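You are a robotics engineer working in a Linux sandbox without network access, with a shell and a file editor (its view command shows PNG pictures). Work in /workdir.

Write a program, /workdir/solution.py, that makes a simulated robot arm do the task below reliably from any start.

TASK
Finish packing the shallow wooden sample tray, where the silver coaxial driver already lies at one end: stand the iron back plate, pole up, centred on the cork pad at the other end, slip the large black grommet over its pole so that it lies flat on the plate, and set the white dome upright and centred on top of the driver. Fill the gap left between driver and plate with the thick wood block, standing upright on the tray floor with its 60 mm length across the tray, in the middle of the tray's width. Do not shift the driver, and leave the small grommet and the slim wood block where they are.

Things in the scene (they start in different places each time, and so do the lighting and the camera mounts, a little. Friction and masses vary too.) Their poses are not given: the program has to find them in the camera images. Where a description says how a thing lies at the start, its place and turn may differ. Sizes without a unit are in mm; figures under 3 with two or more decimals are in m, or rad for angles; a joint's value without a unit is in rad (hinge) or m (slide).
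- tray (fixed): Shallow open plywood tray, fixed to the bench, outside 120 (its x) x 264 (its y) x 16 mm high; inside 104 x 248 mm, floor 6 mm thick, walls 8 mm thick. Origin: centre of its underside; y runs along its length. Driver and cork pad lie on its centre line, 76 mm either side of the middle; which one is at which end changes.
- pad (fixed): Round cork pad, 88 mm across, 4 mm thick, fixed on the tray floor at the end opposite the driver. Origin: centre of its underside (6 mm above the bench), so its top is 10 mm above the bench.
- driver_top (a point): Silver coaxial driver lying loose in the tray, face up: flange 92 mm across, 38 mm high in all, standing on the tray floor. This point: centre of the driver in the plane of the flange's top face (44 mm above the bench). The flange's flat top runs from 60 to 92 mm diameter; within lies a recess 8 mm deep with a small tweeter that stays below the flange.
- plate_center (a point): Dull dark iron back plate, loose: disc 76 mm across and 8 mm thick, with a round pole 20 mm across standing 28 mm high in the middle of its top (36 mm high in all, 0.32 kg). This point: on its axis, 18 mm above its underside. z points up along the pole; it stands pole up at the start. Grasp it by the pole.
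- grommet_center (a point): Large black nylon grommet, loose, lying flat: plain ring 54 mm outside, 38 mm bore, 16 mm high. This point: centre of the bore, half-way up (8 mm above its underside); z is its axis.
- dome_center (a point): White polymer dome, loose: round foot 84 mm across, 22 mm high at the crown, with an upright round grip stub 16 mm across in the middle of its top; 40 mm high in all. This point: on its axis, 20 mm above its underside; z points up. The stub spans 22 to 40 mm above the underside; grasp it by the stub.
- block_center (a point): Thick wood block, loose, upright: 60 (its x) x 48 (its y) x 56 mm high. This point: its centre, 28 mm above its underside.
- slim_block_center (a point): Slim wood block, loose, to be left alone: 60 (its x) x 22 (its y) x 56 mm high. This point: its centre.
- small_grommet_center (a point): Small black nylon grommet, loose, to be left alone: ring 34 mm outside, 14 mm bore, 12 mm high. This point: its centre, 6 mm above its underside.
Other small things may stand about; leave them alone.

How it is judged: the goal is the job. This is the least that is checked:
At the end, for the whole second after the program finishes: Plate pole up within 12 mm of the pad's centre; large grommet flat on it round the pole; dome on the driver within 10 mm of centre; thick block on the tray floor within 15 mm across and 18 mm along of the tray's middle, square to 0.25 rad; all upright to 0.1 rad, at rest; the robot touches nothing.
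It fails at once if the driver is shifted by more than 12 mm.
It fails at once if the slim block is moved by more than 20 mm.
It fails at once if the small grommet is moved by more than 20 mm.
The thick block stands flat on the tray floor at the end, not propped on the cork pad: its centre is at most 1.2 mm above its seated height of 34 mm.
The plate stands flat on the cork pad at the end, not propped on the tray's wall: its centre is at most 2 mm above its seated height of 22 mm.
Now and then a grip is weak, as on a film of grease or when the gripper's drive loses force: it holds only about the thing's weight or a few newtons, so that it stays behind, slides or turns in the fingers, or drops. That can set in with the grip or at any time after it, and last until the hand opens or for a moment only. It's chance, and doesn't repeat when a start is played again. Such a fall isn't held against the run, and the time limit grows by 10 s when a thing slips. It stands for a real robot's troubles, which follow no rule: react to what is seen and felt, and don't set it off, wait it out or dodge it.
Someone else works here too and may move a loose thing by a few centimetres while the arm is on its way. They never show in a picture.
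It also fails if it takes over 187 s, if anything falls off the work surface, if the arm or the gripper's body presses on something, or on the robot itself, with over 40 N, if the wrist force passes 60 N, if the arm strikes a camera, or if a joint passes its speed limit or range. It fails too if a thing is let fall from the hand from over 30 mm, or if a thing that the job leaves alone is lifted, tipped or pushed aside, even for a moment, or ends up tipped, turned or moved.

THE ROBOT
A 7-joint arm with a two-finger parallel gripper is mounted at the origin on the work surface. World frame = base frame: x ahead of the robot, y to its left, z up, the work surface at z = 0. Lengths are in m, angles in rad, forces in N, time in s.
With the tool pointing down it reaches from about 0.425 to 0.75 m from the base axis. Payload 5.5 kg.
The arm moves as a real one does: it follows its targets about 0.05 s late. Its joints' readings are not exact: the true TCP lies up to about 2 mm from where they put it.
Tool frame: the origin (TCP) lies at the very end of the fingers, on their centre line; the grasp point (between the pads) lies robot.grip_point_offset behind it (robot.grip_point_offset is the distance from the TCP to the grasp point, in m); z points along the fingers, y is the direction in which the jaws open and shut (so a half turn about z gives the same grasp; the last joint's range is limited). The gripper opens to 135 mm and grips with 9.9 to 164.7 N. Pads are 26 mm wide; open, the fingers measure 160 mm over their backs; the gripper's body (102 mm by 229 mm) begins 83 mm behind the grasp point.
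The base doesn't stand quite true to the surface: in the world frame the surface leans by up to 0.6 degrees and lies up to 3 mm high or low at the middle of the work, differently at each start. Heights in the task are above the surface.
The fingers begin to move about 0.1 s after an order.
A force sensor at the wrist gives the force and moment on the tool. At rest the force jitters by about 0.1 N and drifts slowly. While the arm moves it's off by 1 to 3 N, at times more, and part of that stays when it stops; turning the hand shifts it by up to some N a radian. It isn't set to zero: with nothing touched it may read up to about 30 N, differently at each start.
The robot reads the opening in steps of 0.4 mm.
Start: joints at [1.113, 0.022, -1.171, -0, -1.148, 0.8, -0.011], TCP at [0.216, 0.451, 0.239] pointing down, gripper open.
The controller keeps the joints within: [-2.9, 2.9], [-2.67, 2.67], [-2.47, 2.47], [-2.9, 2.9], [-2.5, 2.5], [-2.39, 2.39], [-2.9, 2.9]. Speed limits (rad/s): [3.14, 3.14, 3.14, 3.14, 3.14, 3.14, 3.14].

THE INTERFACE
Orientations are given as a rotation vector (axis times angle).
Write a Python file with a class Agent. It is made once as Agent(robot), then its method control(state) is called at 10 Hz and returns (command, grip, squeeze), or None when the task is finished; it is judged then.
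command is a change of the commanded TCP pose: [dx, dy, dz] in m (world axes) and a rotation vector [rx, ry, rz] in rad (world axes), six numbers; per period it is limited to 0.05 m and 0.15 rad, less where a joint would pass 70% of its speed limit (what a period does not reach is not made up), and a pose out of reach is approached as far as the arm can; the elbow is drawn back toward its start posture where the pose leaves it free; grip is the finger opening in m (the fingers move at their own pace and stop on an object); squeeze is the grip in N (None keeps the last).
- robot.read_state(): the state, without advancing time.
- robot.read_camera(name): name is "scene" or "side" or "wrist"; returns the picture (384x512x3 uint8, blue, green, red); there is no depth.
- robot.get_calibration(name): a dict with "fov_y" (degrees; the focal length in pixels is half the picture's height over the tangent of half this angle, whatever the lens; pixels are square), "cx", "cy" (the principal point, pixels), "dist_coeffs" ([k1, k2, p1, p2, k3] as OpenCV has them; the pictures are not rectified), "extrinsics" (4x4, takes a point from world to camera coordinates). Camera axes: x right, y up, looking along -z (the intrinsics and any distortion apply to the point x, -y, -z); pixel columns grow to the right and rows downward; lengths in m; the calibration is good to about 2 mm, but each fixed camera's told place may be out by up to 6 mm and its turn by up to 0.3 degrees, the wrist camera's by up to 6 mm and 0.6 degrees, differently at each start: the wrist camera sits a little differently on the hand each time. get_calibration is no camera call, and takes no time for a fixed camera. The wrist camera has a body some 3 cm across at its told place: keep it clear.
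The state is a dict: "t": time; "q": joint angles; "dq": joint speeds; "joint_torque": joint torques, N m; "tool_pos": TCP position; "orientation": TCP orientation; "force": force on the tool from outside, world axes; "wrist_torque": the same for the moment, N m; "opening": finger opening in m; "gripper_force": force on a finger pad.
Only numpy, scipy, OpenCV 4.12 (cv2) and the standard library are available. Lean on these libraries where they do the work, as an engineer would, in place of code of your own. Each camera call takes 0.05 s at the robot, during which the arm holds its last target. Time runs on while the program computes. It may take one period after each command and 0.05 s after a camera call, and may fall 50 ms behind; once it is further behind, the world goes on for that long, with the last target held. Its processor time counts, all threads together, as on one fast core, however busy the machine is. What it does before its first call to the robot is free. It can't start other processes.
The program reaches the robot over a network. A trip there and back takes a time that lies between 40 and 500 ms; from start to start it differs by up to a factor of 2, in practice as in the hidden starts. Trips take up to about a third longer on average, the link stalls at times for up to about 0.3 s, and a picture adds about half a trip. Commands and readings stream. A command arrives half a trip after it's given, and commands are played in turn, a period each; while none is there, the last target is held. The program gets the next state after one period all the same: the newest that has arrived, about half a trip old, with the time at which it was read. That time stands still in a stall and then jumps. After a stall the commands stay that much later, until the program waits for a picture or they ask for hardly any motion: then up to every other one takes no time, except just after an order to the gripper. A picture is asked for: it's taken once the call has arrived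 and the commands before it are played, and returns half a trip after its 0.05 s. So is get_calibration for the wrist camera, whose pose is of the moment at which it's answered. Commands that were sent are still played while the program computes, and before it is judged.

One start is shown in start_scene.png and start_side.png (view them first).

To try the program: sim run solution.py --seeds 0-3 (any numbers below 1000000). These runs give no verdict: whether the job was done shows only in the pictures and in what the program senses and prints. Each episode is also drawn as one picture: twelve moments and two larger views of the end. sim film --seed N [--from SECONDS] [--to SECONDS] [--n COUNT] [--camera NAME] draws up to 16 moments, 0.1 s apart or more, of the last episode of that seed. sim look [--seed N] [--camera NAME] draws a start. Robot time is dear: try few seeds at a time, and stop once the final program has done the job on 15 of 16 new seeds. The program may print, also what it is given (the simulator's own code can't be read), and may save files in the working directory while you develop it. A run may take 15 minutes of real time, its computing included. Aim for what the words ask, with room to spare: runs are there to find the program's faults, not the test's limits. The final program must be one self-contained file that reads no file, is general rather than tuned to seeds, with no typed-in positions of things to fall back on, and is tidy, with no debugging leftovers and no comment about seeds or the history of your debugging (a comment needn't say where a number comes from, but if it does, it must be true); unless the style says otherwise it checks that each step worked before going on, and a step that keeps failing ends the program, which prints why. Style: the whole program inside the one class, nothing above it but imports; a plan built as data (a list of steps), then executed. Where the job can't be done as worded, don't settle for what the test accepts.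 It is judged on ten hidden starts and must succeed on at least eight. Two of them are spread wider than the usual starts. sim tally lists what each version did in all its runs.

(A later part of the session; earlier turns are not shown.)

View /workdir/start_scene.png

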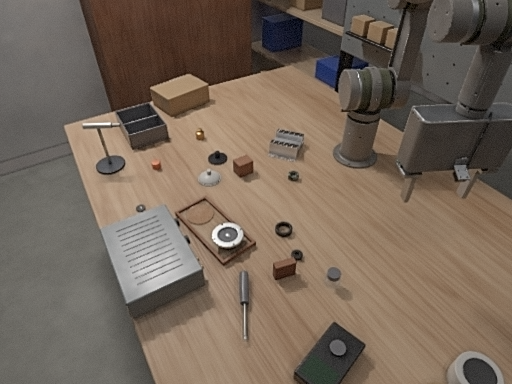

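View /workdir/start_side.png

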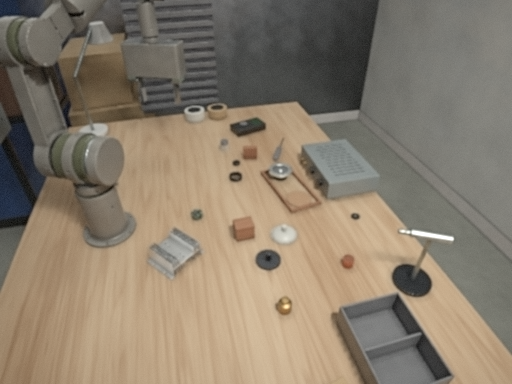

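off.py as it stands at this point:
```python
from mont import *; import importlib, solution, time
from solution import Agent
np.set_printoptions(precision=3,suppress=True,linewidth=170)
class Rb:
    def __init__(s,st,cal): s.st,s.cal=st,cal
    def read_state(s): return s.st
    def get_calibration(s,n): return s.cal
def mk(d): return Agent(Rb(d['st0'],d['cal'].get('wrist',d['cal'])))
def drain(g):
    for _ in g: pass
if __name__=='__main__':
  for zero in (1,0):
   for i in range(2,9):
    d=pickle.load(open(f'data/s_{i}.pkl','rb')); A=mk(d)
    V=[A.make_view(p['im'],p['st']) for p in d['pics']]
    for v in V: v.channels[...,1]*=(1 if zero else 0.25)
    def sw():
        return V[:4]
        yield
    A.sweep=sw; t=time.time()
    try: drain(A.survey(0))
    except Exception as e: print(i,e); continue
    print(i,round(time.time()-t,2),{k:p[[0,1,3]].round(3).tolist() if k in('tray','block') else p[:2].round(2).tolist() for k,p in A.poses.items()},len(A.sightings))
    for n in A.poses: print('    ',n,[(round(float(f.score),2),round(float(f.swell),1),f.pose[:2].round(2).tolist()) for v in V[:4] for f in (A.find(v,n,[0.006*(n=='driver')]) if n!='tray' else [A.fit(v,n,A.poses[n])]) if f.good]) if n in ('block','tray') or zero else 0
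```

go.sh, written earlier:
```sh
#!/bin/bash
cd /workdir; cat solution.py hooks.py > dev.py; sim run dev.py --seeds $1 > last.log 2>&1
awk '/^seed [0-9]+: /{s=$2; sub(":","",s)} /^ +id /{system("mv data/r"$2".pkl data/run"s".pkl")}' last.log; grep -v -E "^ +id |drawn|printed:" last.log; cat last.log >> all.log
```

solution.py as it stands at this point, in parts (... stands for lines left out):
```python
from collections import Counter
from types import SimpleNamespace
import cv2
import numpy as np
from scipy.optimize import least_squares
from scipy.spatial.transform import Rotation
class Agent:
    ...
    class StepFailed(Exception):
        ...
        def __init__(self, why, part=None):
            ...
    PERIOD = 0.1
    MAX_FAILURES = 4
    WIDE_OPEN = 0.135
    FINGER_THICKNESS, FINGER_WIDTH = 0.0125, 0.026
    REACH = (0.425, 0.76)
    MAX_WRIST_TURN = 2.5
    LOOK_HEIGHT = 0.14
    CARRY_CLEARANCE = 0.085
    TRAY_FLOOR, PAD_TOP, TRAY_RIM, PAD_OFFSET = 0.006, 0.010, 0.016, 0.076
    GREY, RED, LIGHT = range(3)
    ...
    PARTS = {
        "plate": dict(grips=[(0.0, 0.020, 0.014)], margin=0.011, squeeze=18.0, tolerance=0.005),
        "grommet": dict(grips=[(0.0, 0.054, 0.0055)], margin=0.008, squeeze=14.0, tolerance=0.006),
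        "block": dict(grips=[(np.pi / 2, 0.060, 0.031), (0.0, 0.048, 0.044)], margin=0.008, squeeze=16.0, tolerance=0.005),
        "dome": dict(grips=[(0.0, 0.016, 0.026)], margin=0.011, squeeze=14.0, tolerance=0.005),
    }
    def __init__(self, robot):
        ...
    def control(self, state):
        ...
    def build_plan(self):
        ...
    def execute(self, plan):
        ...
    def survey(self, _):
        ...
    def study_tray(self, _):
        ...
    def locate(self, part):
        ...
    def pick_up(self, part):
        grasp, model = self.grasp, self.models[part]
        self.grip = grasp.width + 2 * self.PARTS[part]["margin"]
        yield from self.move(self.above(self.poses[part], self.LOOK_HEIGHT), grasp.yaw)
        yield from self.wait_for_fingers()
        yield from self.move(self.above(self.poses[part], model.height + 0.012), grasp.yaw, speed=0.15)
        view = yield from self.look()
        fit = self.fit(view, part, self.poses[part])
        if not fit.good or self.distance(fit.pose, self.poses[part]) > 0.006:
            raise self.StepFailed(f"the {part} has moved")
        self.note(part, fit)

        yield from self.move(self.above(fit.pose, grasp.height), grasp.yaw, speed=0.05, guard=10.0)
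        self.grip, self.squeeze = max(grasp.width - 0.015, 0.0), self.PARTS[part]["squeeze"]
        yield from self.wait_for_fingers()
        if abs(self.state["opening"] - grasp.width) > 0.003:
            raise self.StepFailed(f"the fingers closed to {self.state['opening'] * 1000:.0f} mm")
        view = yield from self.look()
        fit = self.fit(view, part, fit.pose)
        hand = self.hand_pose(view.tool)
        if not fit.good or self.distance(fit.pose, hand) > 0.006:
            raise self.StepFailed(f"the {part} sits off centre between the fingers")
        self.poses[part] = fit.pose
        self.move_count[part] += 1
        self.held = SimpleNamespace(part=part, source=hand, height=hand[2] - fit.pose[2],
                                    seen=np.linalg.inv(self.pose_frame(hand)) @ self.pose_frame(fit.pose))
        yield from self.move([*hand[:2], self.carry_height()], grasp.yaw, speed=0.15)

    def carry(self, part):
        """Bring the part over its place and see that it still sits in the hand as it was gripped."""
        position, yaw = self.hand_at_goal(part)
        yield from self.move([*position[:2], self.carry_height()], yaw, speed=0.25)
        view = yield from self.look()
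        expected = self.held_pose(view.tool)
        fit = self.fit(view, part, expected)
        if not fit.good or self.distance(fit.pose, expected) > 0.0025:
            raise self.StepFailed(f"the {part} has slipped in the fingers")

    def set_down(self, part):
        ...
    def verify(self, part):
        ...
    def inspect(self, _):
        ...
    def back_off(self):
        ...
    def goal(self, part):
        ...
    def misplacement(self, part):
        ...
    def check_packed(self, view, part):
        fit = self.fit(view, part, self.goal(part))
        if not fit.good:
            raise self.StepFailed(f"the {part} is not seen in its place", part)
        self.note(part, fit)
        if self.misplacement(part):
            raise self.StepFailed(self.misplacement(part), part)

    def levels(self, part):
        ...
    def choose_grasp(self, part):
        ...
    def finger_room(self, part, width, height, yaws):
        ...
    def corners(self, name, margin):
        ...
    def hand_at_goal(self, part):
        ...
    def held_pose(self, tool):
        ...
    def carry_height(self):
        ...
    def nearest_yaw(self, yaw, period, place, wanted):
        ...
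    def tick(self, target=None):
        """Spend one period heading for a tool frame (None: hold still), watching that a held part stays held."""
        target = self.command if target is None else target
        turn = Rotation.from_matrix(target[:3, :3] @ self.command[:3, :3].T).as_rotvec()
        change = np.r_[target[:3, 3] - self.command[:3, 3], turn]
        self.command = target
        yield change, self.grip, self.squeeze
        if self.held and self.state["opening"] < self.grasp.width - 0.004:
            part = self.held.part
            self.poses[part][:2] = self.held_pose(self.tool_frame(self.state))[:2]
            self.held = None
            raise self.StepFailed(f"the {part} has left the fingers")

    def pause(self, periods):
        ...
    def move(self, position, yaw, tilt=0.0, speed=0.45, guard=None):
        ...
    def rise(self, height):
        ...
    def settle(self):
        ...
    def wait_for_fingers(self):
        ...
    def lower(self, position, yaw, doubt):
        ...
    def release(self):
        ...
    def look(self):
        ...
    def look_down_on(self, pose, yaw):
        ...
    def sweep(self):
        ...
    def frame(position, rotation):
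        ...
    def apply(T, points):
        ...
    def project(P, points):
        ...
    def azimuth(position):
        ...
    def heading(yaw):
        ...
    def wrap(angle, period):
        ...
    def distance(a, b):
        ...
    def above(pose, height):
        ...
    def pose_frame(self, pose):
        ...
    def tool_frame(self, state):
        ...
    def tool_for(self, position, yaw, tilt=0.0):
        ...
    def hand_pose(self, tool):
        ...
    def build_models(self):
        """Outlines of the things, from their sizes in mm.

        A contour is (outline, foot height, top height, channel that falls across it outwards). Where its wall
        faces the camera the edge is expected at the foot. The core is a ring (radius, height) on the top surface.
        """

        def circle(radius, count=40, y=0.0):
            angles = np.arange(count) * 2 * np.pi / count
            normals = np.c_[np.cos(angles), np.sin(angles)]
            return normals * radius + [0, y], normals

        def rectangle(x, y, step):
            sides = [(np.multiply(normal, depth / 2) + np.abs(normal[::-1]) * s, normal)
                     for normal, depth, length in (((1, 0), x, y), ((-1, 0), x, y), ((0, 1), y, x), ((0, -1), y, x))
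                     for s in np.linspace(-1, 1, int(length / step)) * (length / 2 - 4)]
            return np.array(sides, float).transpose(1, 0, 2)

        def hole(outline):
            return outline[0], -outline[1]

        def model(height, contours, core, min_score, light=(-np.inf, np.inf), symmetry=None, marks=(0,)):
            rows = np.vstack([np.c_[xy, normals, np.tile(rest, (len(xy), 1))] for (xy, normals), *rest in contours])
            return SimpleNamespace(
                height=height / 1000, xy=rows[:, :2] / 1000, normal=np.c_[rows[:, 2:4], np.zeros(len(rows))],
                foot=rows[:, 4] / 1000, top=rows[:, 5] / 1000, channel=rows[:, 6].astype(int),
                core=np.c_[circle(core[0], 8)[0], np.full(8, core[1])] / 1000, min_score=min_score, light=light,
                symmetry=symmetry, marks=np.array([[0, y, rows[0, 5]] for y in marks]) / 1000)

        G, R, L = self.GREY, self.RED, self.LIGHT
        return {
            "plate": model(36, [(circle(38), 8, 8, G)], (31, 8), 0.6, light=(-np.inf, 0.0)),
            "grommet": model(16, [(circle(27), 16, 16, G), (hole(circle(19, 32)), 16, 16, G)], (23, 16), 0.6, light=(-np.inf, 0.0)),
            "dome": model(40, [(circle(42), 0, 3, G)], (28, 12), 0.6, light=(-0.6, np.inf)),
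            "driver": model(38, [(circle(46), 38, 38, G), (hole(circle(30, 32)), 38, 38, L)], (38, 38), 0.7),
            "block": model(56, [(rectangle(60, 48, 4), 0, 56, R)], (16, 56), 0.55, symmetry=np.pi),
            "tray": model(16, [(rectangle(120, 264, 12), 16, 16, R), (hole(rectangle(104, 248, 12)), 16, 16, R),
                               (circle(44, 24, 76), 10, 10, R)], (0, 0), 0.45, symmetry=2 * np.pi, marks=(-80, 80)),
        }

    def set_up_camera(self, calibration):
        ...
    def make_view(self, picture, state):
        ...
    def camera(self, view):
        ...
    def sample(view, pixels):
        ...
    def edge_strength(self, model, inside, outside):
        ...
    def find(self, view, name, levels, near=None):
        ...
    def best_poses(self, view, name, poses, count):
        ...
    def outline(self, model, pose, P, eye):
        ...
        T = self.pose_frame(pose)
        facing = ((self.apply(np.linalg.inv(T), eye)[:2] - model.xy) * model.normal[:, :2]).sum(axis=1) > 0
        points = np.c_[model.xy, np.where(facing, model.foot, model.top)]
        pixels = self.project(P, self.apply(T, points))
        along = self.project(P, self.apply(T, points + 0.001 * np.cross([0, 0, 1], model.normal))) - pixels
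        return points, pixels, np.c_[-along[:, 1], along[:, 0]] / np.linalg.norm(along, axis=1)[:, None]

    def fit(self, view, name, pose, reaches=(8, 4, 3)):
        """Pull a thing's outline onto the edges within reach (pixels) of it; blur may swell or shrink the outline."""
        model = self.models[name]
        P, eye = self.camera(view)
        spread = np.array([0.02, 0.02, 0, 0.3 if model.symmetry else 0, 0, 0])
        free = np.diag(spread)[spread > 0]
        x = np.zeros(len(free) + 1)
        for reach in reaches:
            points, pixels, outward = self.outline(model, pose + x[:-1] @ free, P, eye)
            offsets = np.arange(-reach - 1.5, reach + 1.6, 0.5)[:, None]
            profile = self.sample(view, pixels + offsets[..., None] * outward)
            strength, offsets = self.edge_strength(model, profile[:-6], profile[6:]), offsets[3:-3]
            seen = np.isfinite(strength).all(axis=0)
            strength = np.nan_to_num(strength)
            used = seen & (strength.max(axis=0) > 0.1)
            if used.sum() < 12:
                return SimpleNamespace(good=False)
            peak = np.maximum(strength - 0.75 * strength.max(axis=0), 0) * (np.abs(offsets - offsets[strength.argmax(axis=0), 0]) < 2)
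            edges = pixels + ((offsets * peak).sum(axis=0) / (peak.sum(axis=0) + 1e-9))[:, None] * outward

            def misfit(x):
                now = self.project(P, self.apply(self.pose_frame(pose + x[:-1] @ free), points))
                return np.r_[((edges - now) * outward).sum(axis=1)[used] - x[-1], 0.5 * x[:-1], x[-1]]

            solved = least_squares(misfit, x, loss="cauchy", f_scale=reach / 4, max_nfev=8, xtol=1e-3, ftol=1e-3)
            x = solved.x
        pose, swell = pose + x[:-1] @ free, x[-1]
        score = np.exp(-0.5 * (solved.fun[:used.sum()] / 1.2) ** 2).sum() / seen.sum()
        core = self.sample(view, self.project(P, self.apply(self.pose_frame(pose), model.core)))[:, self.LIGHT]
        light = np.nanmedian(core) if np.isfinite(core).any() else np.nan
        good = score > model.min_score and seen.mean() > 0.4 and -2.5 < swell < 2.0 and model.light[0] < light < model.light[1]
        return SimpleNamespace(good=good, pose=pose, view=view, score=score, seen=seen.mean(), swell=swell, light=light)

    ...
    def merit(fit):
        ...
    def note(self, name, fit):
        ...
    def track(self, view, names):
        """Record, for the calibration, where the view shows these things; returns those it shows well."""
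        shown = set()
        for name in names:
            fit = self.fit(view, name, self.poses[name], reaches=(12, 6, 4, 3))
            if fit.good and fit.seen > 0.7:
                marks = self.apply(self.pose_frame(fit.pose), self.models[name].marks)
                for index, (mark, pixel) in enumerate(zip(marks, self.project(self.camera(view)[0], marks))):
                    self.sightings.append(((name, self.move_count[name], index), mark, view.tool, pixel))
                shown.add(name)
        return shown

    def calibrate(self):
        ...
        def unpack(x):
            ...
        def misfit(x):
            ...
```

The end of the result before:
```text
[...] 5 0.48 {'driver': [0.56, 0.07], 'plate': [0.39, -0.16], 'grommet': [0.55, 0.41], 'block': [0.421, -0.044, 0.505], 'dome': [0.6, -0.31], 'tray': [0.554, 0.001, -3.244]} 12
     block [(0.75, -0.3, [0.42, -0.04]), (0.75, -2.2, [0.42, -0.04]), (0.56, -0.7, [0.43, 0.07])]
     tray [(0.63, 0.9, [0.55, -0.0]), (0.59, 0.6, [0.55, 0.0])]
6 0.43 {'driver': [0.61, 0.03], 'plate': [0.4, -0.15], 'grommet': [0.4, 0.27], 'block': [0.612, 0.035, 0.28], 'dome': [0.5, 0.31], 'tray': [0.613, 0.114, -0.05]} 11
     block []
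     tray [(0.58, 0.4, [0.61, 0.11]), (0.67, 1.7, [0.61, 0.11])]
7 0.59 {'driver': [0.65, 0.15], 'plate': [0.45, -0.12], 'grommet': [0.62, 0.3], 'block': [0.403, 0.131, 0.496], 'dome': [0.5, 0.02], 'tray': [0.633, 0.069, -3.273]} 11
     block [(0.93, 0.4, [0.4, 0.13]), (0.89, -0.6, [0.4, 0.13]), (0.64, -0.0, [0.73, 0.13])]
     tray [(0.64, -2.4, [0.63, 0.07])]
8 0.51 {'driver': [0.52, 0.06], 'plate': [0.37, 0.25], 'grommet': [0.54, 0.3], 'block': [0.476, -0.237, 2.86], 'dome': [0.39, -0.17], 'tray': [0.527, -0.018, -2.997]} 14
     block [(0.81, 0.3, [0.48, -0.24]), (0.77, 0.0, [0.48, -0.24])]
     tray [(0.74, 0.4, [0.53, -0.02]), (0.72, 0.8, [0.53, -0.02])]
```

```bash
cd /workdir; python3 - <<'E'
s=open('solution.py').read()
s=s.replace('''def model(height, contours, core, min_score, light=(-np.inf, np.inf), symmetry=None, marks=(0,)):''','''def model(height, contours, core, min_score, grey=(0.35, 9), light=(-9, 9), symmetry=None, marks=(0,)):''')
s=s.replace('''min_score=min_score, light=light,
''','''min_score=min_score, grey=grey, light=light,
''')
s=s.replace('(-np.inf, 0.0)','(-9, 0)').replace('(-0.6, np.inf)','(-0.6, 9)').replace('(16, 56), 0.55, symmetry','(16, 56), 0.6, grey=(-9, 0.35), symmetry').replace('(0, 0), 0.45, symmetry','(0, 0), 0.45, grey=(-9, 9), symmetry')
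s=s.replace('''model.core)))[:, self.LIGHT]
        light = np.nanmedian(core) if np.isfinite(core).any() else np.nan
        good = score > model.min_score and seen.mean() > 0.4 and -2.5 < swell < 2.0 and model.light[0] < light < model.light[1]
''','''model.core)))
        grey, _, light = np.nanmedian(core, axis=0) if np.isfinite(core).any() else np.full(3, np.nan)
        good = (score > model.min_score and seen.mean() > 0.4 and abs(swell) < 2.2
                and model.grey[0] < grey < model.grey[1] and model.light[0] < light < model.light[1])
''').replace('swell=swell, light=light)','swell=swell, light=light, grey=grey)')
open('solution.py','w').write(s)
E
cat > show.py <<'E'
import sys
from off import *
def tile(A,d,i,zoom=1):
    r=d['views'][i]; A.mount,A.bench=r['mount'],r['bench']; v=A.make_view(r['im'],r['st'])
    im=cv2.remap(r['im'],*A.rectify,cv2.INTER_LINEAR); im[np.isnan(v.channels[...,0])]=(im[np.isnan(v.channels[...,0])]*0.8).astype(np.uint8)
    im=cv2.resize(im,None,fx=zoom,fy=zoom,interpolation=cv2.INTER_CUBIC); y=32
    F=[f for f in d['fits'] if f['i']==i and 'pose' in f]; part=r['step'].split()[-1]
    F=[f for f in F if f['name']==part or part=='job' or (part=='tray' and f['good'])]
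    for f in sorted(F,key=lambda f:-f['score'])[:4 if part in('tray','job') else 1]:
        A.mount,A.bench=f['mount'],f['bench']; P,eye=A.camera(v)
        for p in A.outline(A.models[f['name']],f['pose'],P,eye)[1]: cv2.circle(im,tuple((((p+.5)*zoom-.5)*16).astype(int)),12,(0,255,0) if f['good'] else (0,0,255),-1,cv2.LINE_AA,4)
        cv2.putText(im,'%s sc%.2f seen%.2f sw%.1f g%.1f l%.1f d%.1f'%(f['name'],f['score'],f['seen'],f['swell'],f['grey'],f['light'],np.linalg.norm((f['pose']-f['start'])[:2])*1e3),(4,y),0,0.5,(255,255,255),1,cv2.LINE_AA); y+=16
    cv2.putText(im,'%d %.1fs %s'%(i,r['st']['t'],r['step']),(4,15),0,0.5,(0,255,255),1,cv2.LINE_AA)
    return im
if __name__=='__main__':
    d=pickle.load(open(f'data/run{sys.argv[1]}.pkl','rb')); A=mk(d)
    idx=eval(sys.argv[2]) if len(sys.argv)>2 else range(8,len(d['views']))
    idx=[i for i in idx if i<len(d['views'])]; z=2 if len(idx)<=4 else 1
    cv2.imwrite('m0.png',mont([tile(A,d,i,z) for i in idx],2 if z==2 else 4 if len(idx)<=16 else 5))
E
./go.sh 0; python3 show.py 0
```

View /workdir/m0.png

```text
seed 0: ran (113.93 s, 1.61 s of it while the program computed)
  peaks (forces smoothed over 0.04 s; joint_speed as a share of its limit): {'wrist_N': 16.55, 'joint_speed': 0.48}
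     mount [-3.  -3.2  2.8] [ 2.2  5.2 12.9] lean [6.  1.1 0. ] n 26
    18.1 locate plate
       grasp w 20 room inf relyaw -0.00 inhand [ -0.1  -0.3 -14.5] open 19.6 F 18.0
       touch z -0.2 lowest -1.8 Fmax 14.4
       plate err [-0.4 -0.2  0. ] 0.000
    39.1 locate grommet
       grasp w 54 room 42 relyaw -0.00 inhand [ 0.9 -0.1 -4.5] open 52.4 F 14.0
       touch z -0.1 lowest -1.8 Fmax 15.2
    57.4 s: verify (grommet) failed: the grommet is not seen in its place
    57.4 locate grommet
    68.1 locate block
    76.1 s: pick_up (block) failed: the block sits off centre between the fingers
    77.5 locate block
    84.7 s: pick_up (block) failed: the block sits off centre between the fingers
    86.1 locate block
    93.5 s: pick_up (block) failed: the block sits off centre between the fingers
    95.0 locate block
    102.0 s: pick_up (block) failed: the block sits off centre between the fingers
    103.6 locate block
    110.8 s: pick_up (block) failed: the block sits off centre between the fingers
    Giving up: block failed 5 times, last because the block sits off centre between the fingers.
1 run
```

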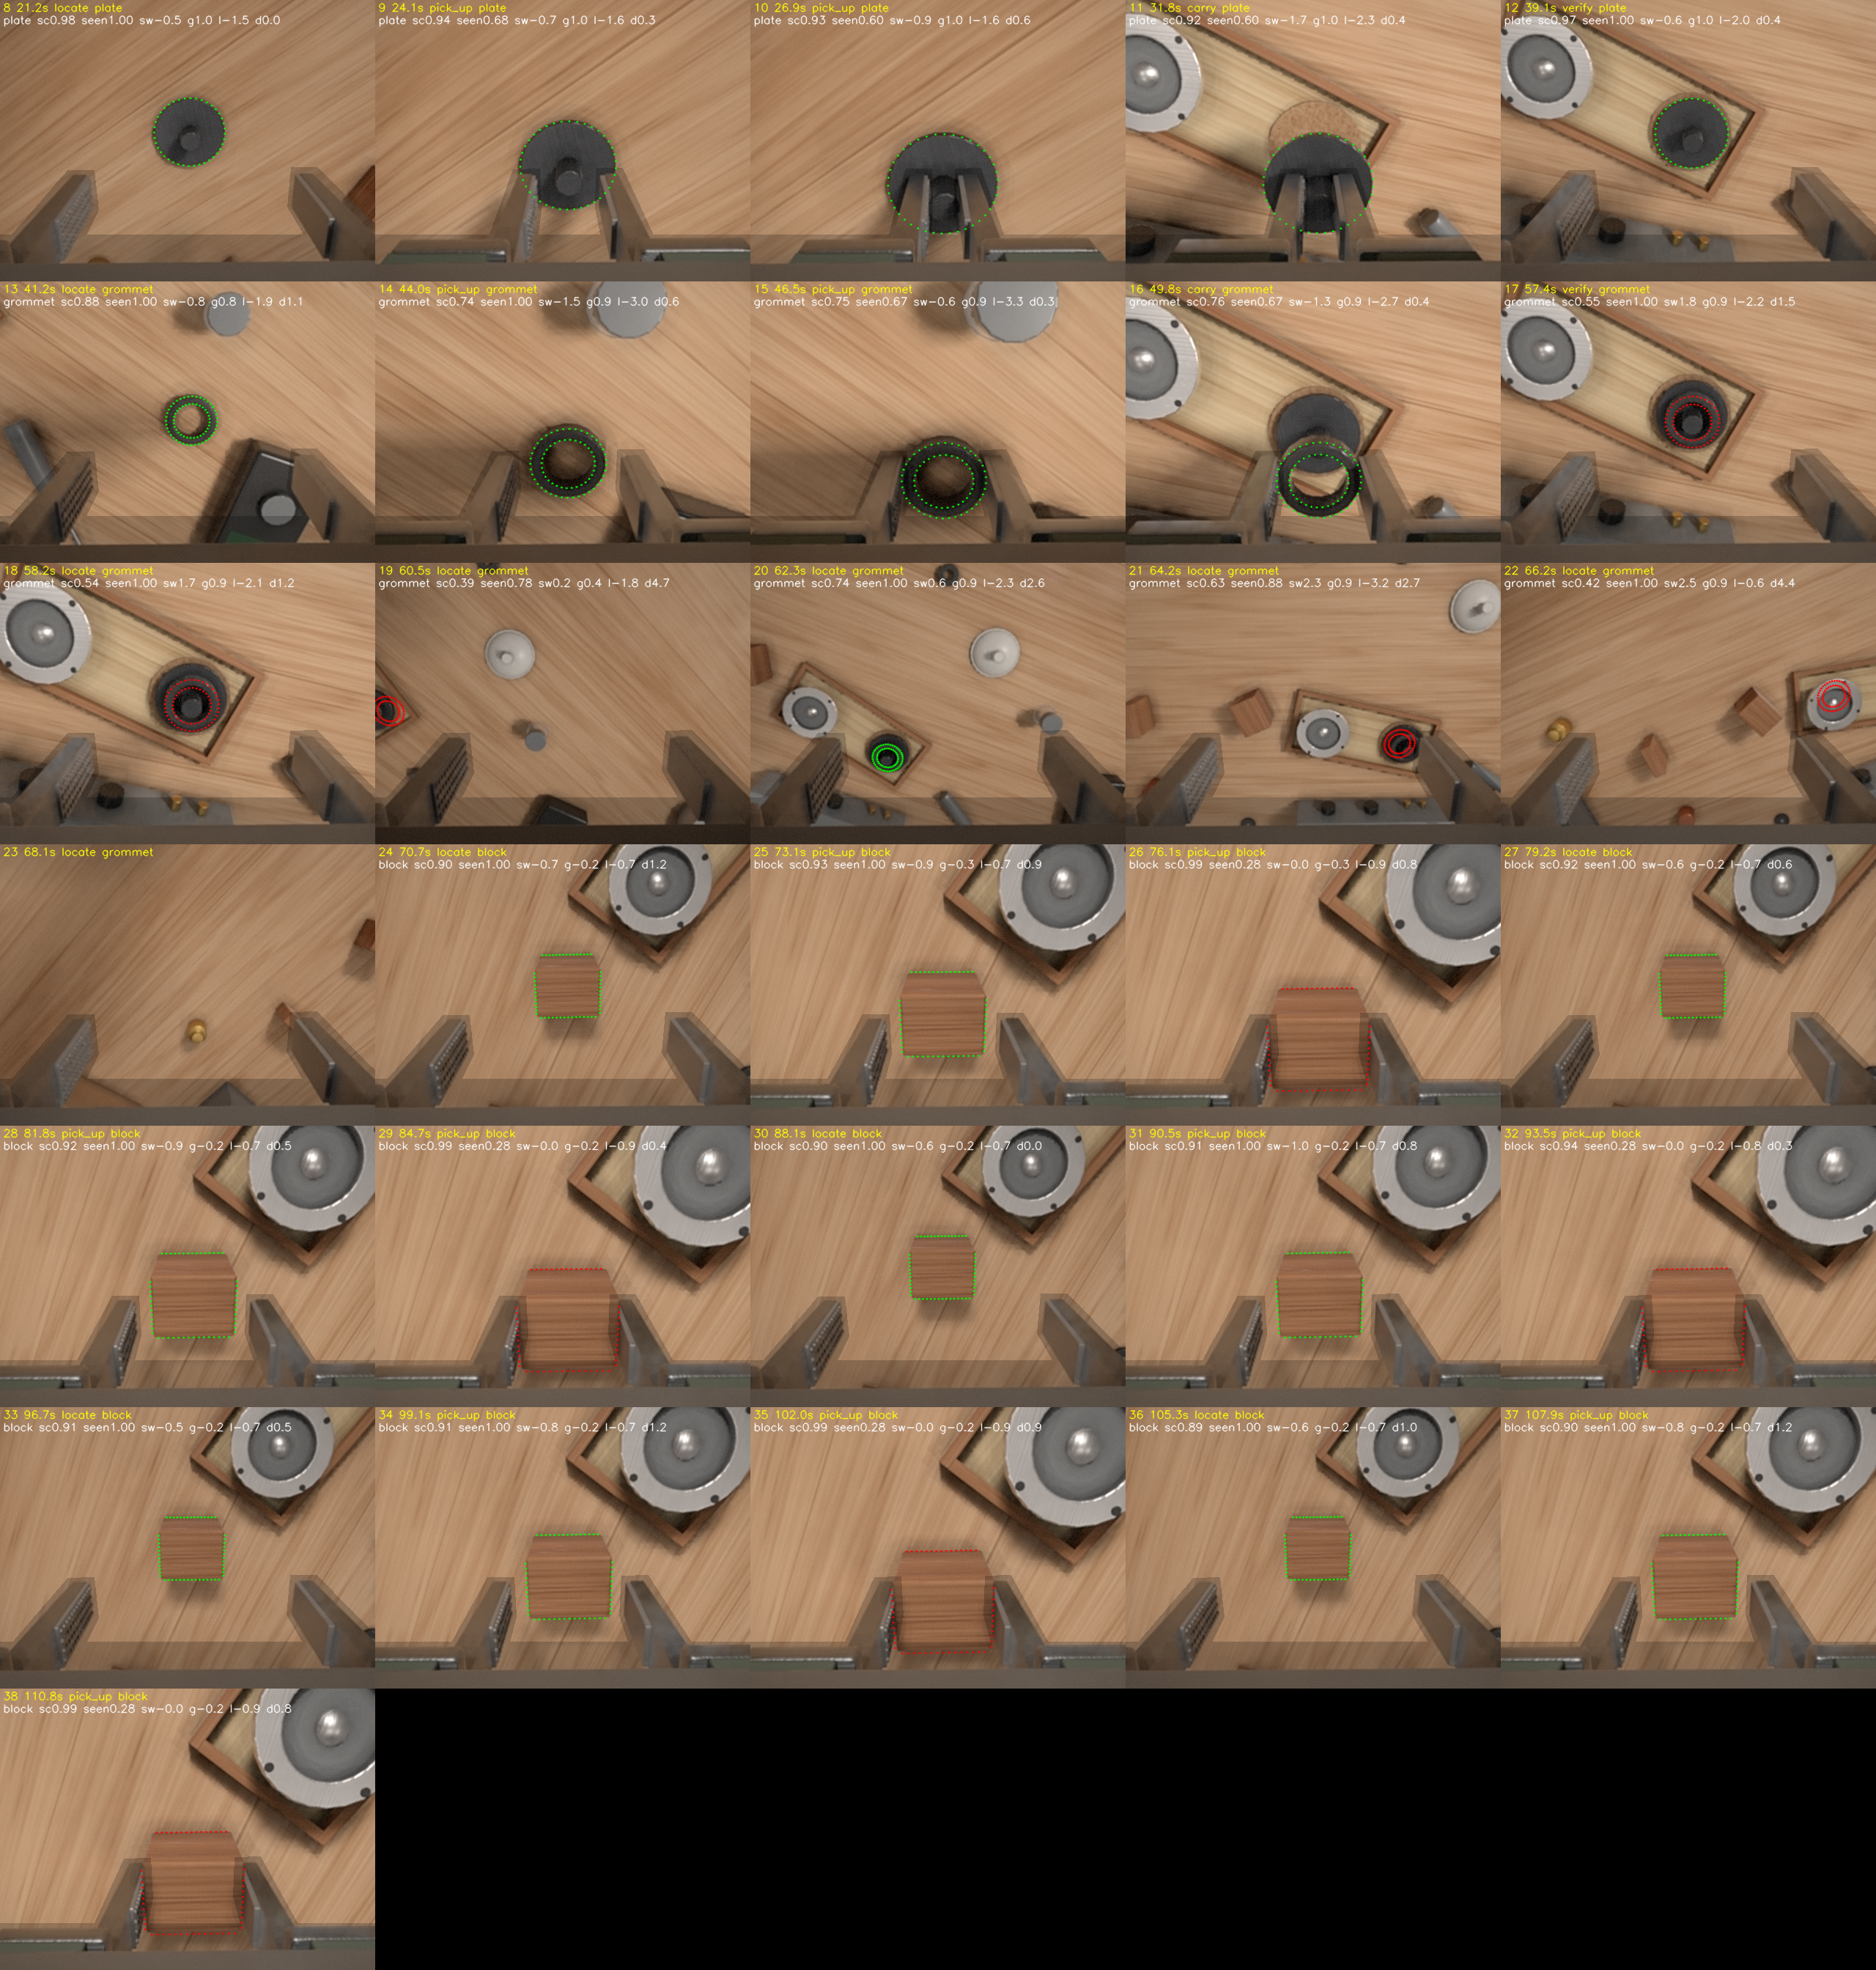

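```bash
cd /workdir; cat > z.py <<'E'
import sys
from off import *
def zoom(s,i,name,h=70):
    d=pickle.load(open(f'data/run{s}.pkl','rb')); A=mk(d); r=d['views'][i]; A.mount,A.bench=r['mount'],r['bench']; v=A.make_view(r['im'],r['st'])
    A.poses=r['poses']; pose=A.goal(name); P,eye=A.camera(v); px=A.outline(A.models[name],pose,P,eye)[1]; c=px.mean(0); z=240/h
    M=np.array([[z,0,240-z*c[0]],[0,z,240-z*c[1]]]); w=lambda x: cv2.warpAffine(x,M,(480,480),flags=cv2.INTER_CUBIC)
    im=w(cv2.remap(r['im'],*A.rectify,cv2.INTER_LINEAR)); ch=np.nan_to_num(v.channels)
    g=lambda x: cv2.cvtColor(w(np.clip(x,0,255).astype(np.uint8)),cv2.COLOR_GRAY2BGR)
    L=ch[...,2]; m=np.median(L[int(c[1])-30:int(c[1])+30,int(c[0])-30:int(c[0])+30])
    b=g(128+(L-m)*90); o=b.copy()
    for p in px: cv2.circle(o,tuple(((p-c)*z+240).astype(int)),2,(0,255,0),-1)
    return [im,b,o,g(ch[...,0]*200)]
if __name__=='__main__': cv2.imwrite('m0.png',mont(sum([zoom(*a) for a in eval(sys.argv[1])],[]),4))
E
python3 z.py "[(0,17,'grommet'),(0,20,'grommet',45),(0,16,'plate',100)]"
```

View /workdir/m0.png

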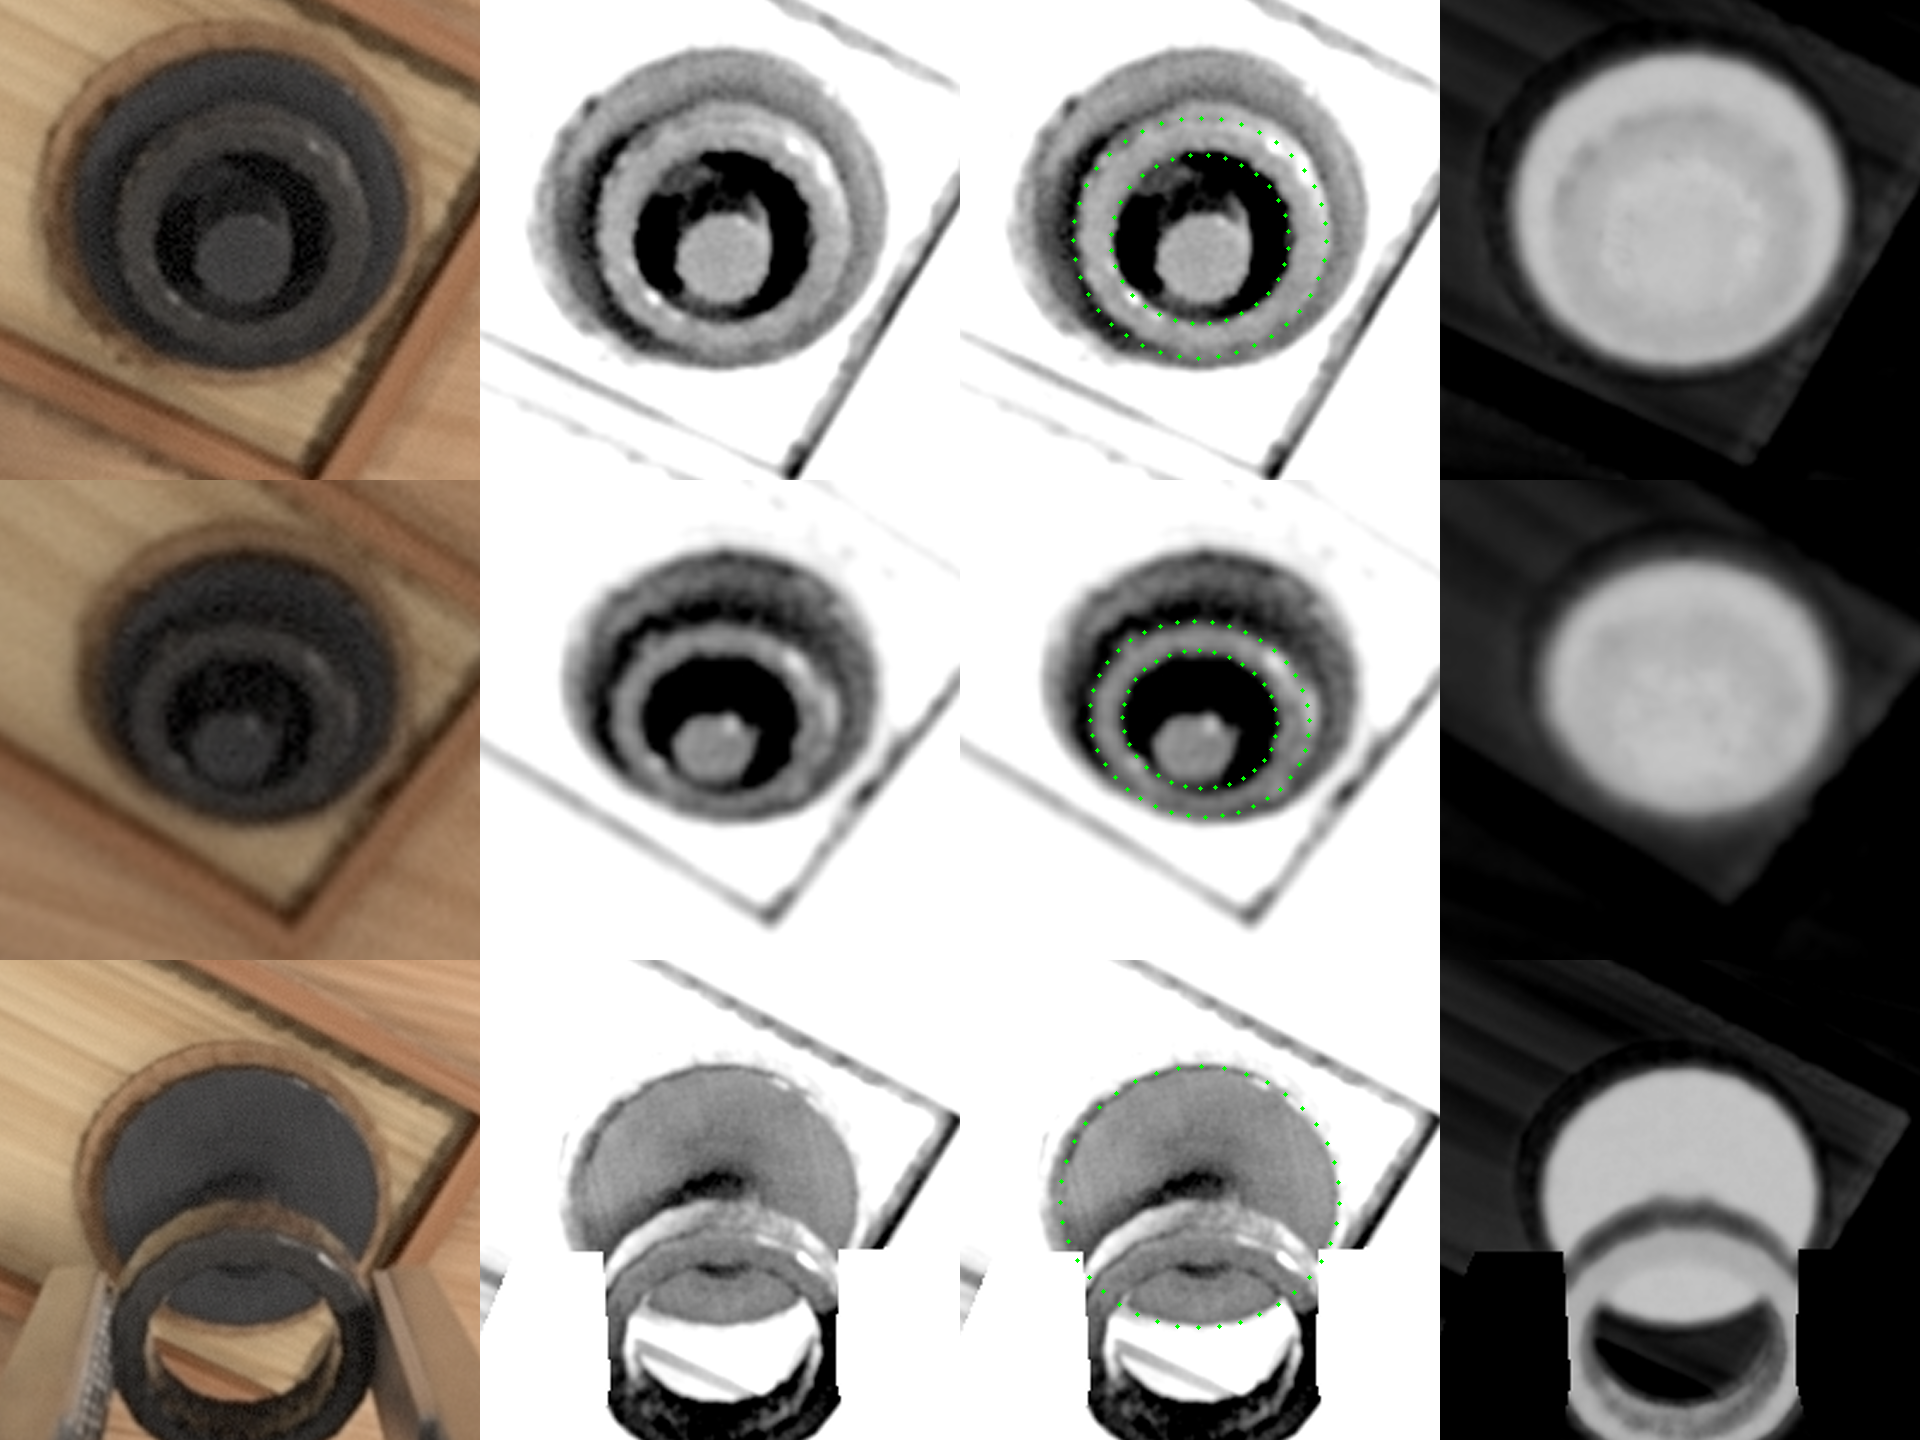

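```bash
cd /workdir; python3 - <<'E'
s=open('solution.py').read()
def rep(a,b,n=1):
    global s
    assert s.count(a)>=1,a
    s=s.replace(a,b)
rep('''            "dome": model(''','''            "packed grommet": model(16, [(hole(circle(19)), 16, 16, L)], (23, 16), 0.55, light=(-9, 1)),
            "dome": model(''')
rep('''        fit = self.fit(view, part, self.goal(part))
''','''        fit = self.fit(view, f"packed {part}" if f"packed {part}" in self.models else part, self.goal(part))
''')
rep('def fit(self, view, name, pose, reaches=(8, 4, 3)):','def fit(self, view, name, pose, reaches=(8, 4, 3), min_seen=0.45):')
rep('seen.mean() > 0.4 and','seen.mean() > min_seen and')
rep('self.fit(view, part, fit.pose)','self.fit(view, part, fit.pose, min_seen=0.15)')
rep('self.fit(view, part, expected)','self.fit(view, part, expected, min_seen=0.15)')
rep('''reaches=(12, 6, 4, 3))
            if fit.good and fit.seen > 0.7:''','''reaches=(12, 6, 4, 3), min_seen=0.7)
            if fit.good:''')
rep('used.sum() < 12','used.sum() < 8')
rep('grasp.width) > 0.003','grasp.width) > 0.004')
rep('self.grasp.width - 0.004','self.grasp.width - 0.006')
open('solution.py','w').write(s)
E
sed -i "s/f\['name'\]==part or/f['name'].endswith(part) or/" show.py
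./go.sh 1; python3 show.py 1 "range(13,40)"
```

View /workdir/m0.png

```text
seed 1: ran (148.49 s, 1.68 s of it while the program computed)
  peaks (forces smoothed over 0.04 s; joint_speed as a share of its limit): {'wrist_N': 14.46, 'joint_speed': 0.71}
     mount [ 4.3 -0.4 -1.9] [ 2.4 -0.7  7.4] lean [-2.7  1.8  0. ] n 22
    18.4 locate plate
       grasp w 20 room inf relyaw -0.00 inhand [  0.4   0.3 -13.9] open 19.6 F 18.0
       touch z -0.5 lowest -1.9 Fmax 15.7
       plate err [0.1 0.6 0. ] 0.000
    35.4 locate grommet
       grasp w 54 room 19 relyaw -0.00 inhand [ 0.2  0.3 -5.5] open 53.9 F 14.0
       touch z -0.9 lowest -2.2 Fmax 11.3
       grommet err [-0.2  0.6  0. ] 0.000
    50.9 locate block
    59.4 s: pick_up (block) failed: the block has left the fingers
    60.2 locate block
       grasp w 60 room 28 relyaw -1.49 inhand [  1.3  -0.  -31. ] open 59.9 F 16.0
       touch z 0.5 lowest -1.3 Fmax 14.5
       block err [1.3 0.  0. ] -0.007
    76.8 locate dome
    84.1 s: pick_up (dome) failed: the dome has left the fingers
    85.4 locate dome
       grasp w 16 room inf relyaw -0.00 inhand [  0.    0.4 -25.9] open 15.5 F 14.0
    94.4 s: carry (dome) failed: the dome has slipped in the fingers
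       touch z -0.0 lowest -1.4 Fmax 14.3
    106.1 locate dome
       grasp w 16 room inf relyaw -0.00 inhand [  0.1   0.4 -26. ] open 15.5 F 14.0
       touch z -0.3 lowest -2.1 Fmax 14.4
    121.2 s: verify (dome) failed: the dome is not seen in its place
    121.2 locate dome
    131.0 inspect job
    133.6 s: inspect (dome) failed: the dome is not seen in its place
    133.6 locate dome
    144.4 inspect job
    147.0 s: inspect (dome) failed: the dome is not seen in its place
    Giving up: dome failed 5 times, last because the dome is not seen in its place.
1 run
```

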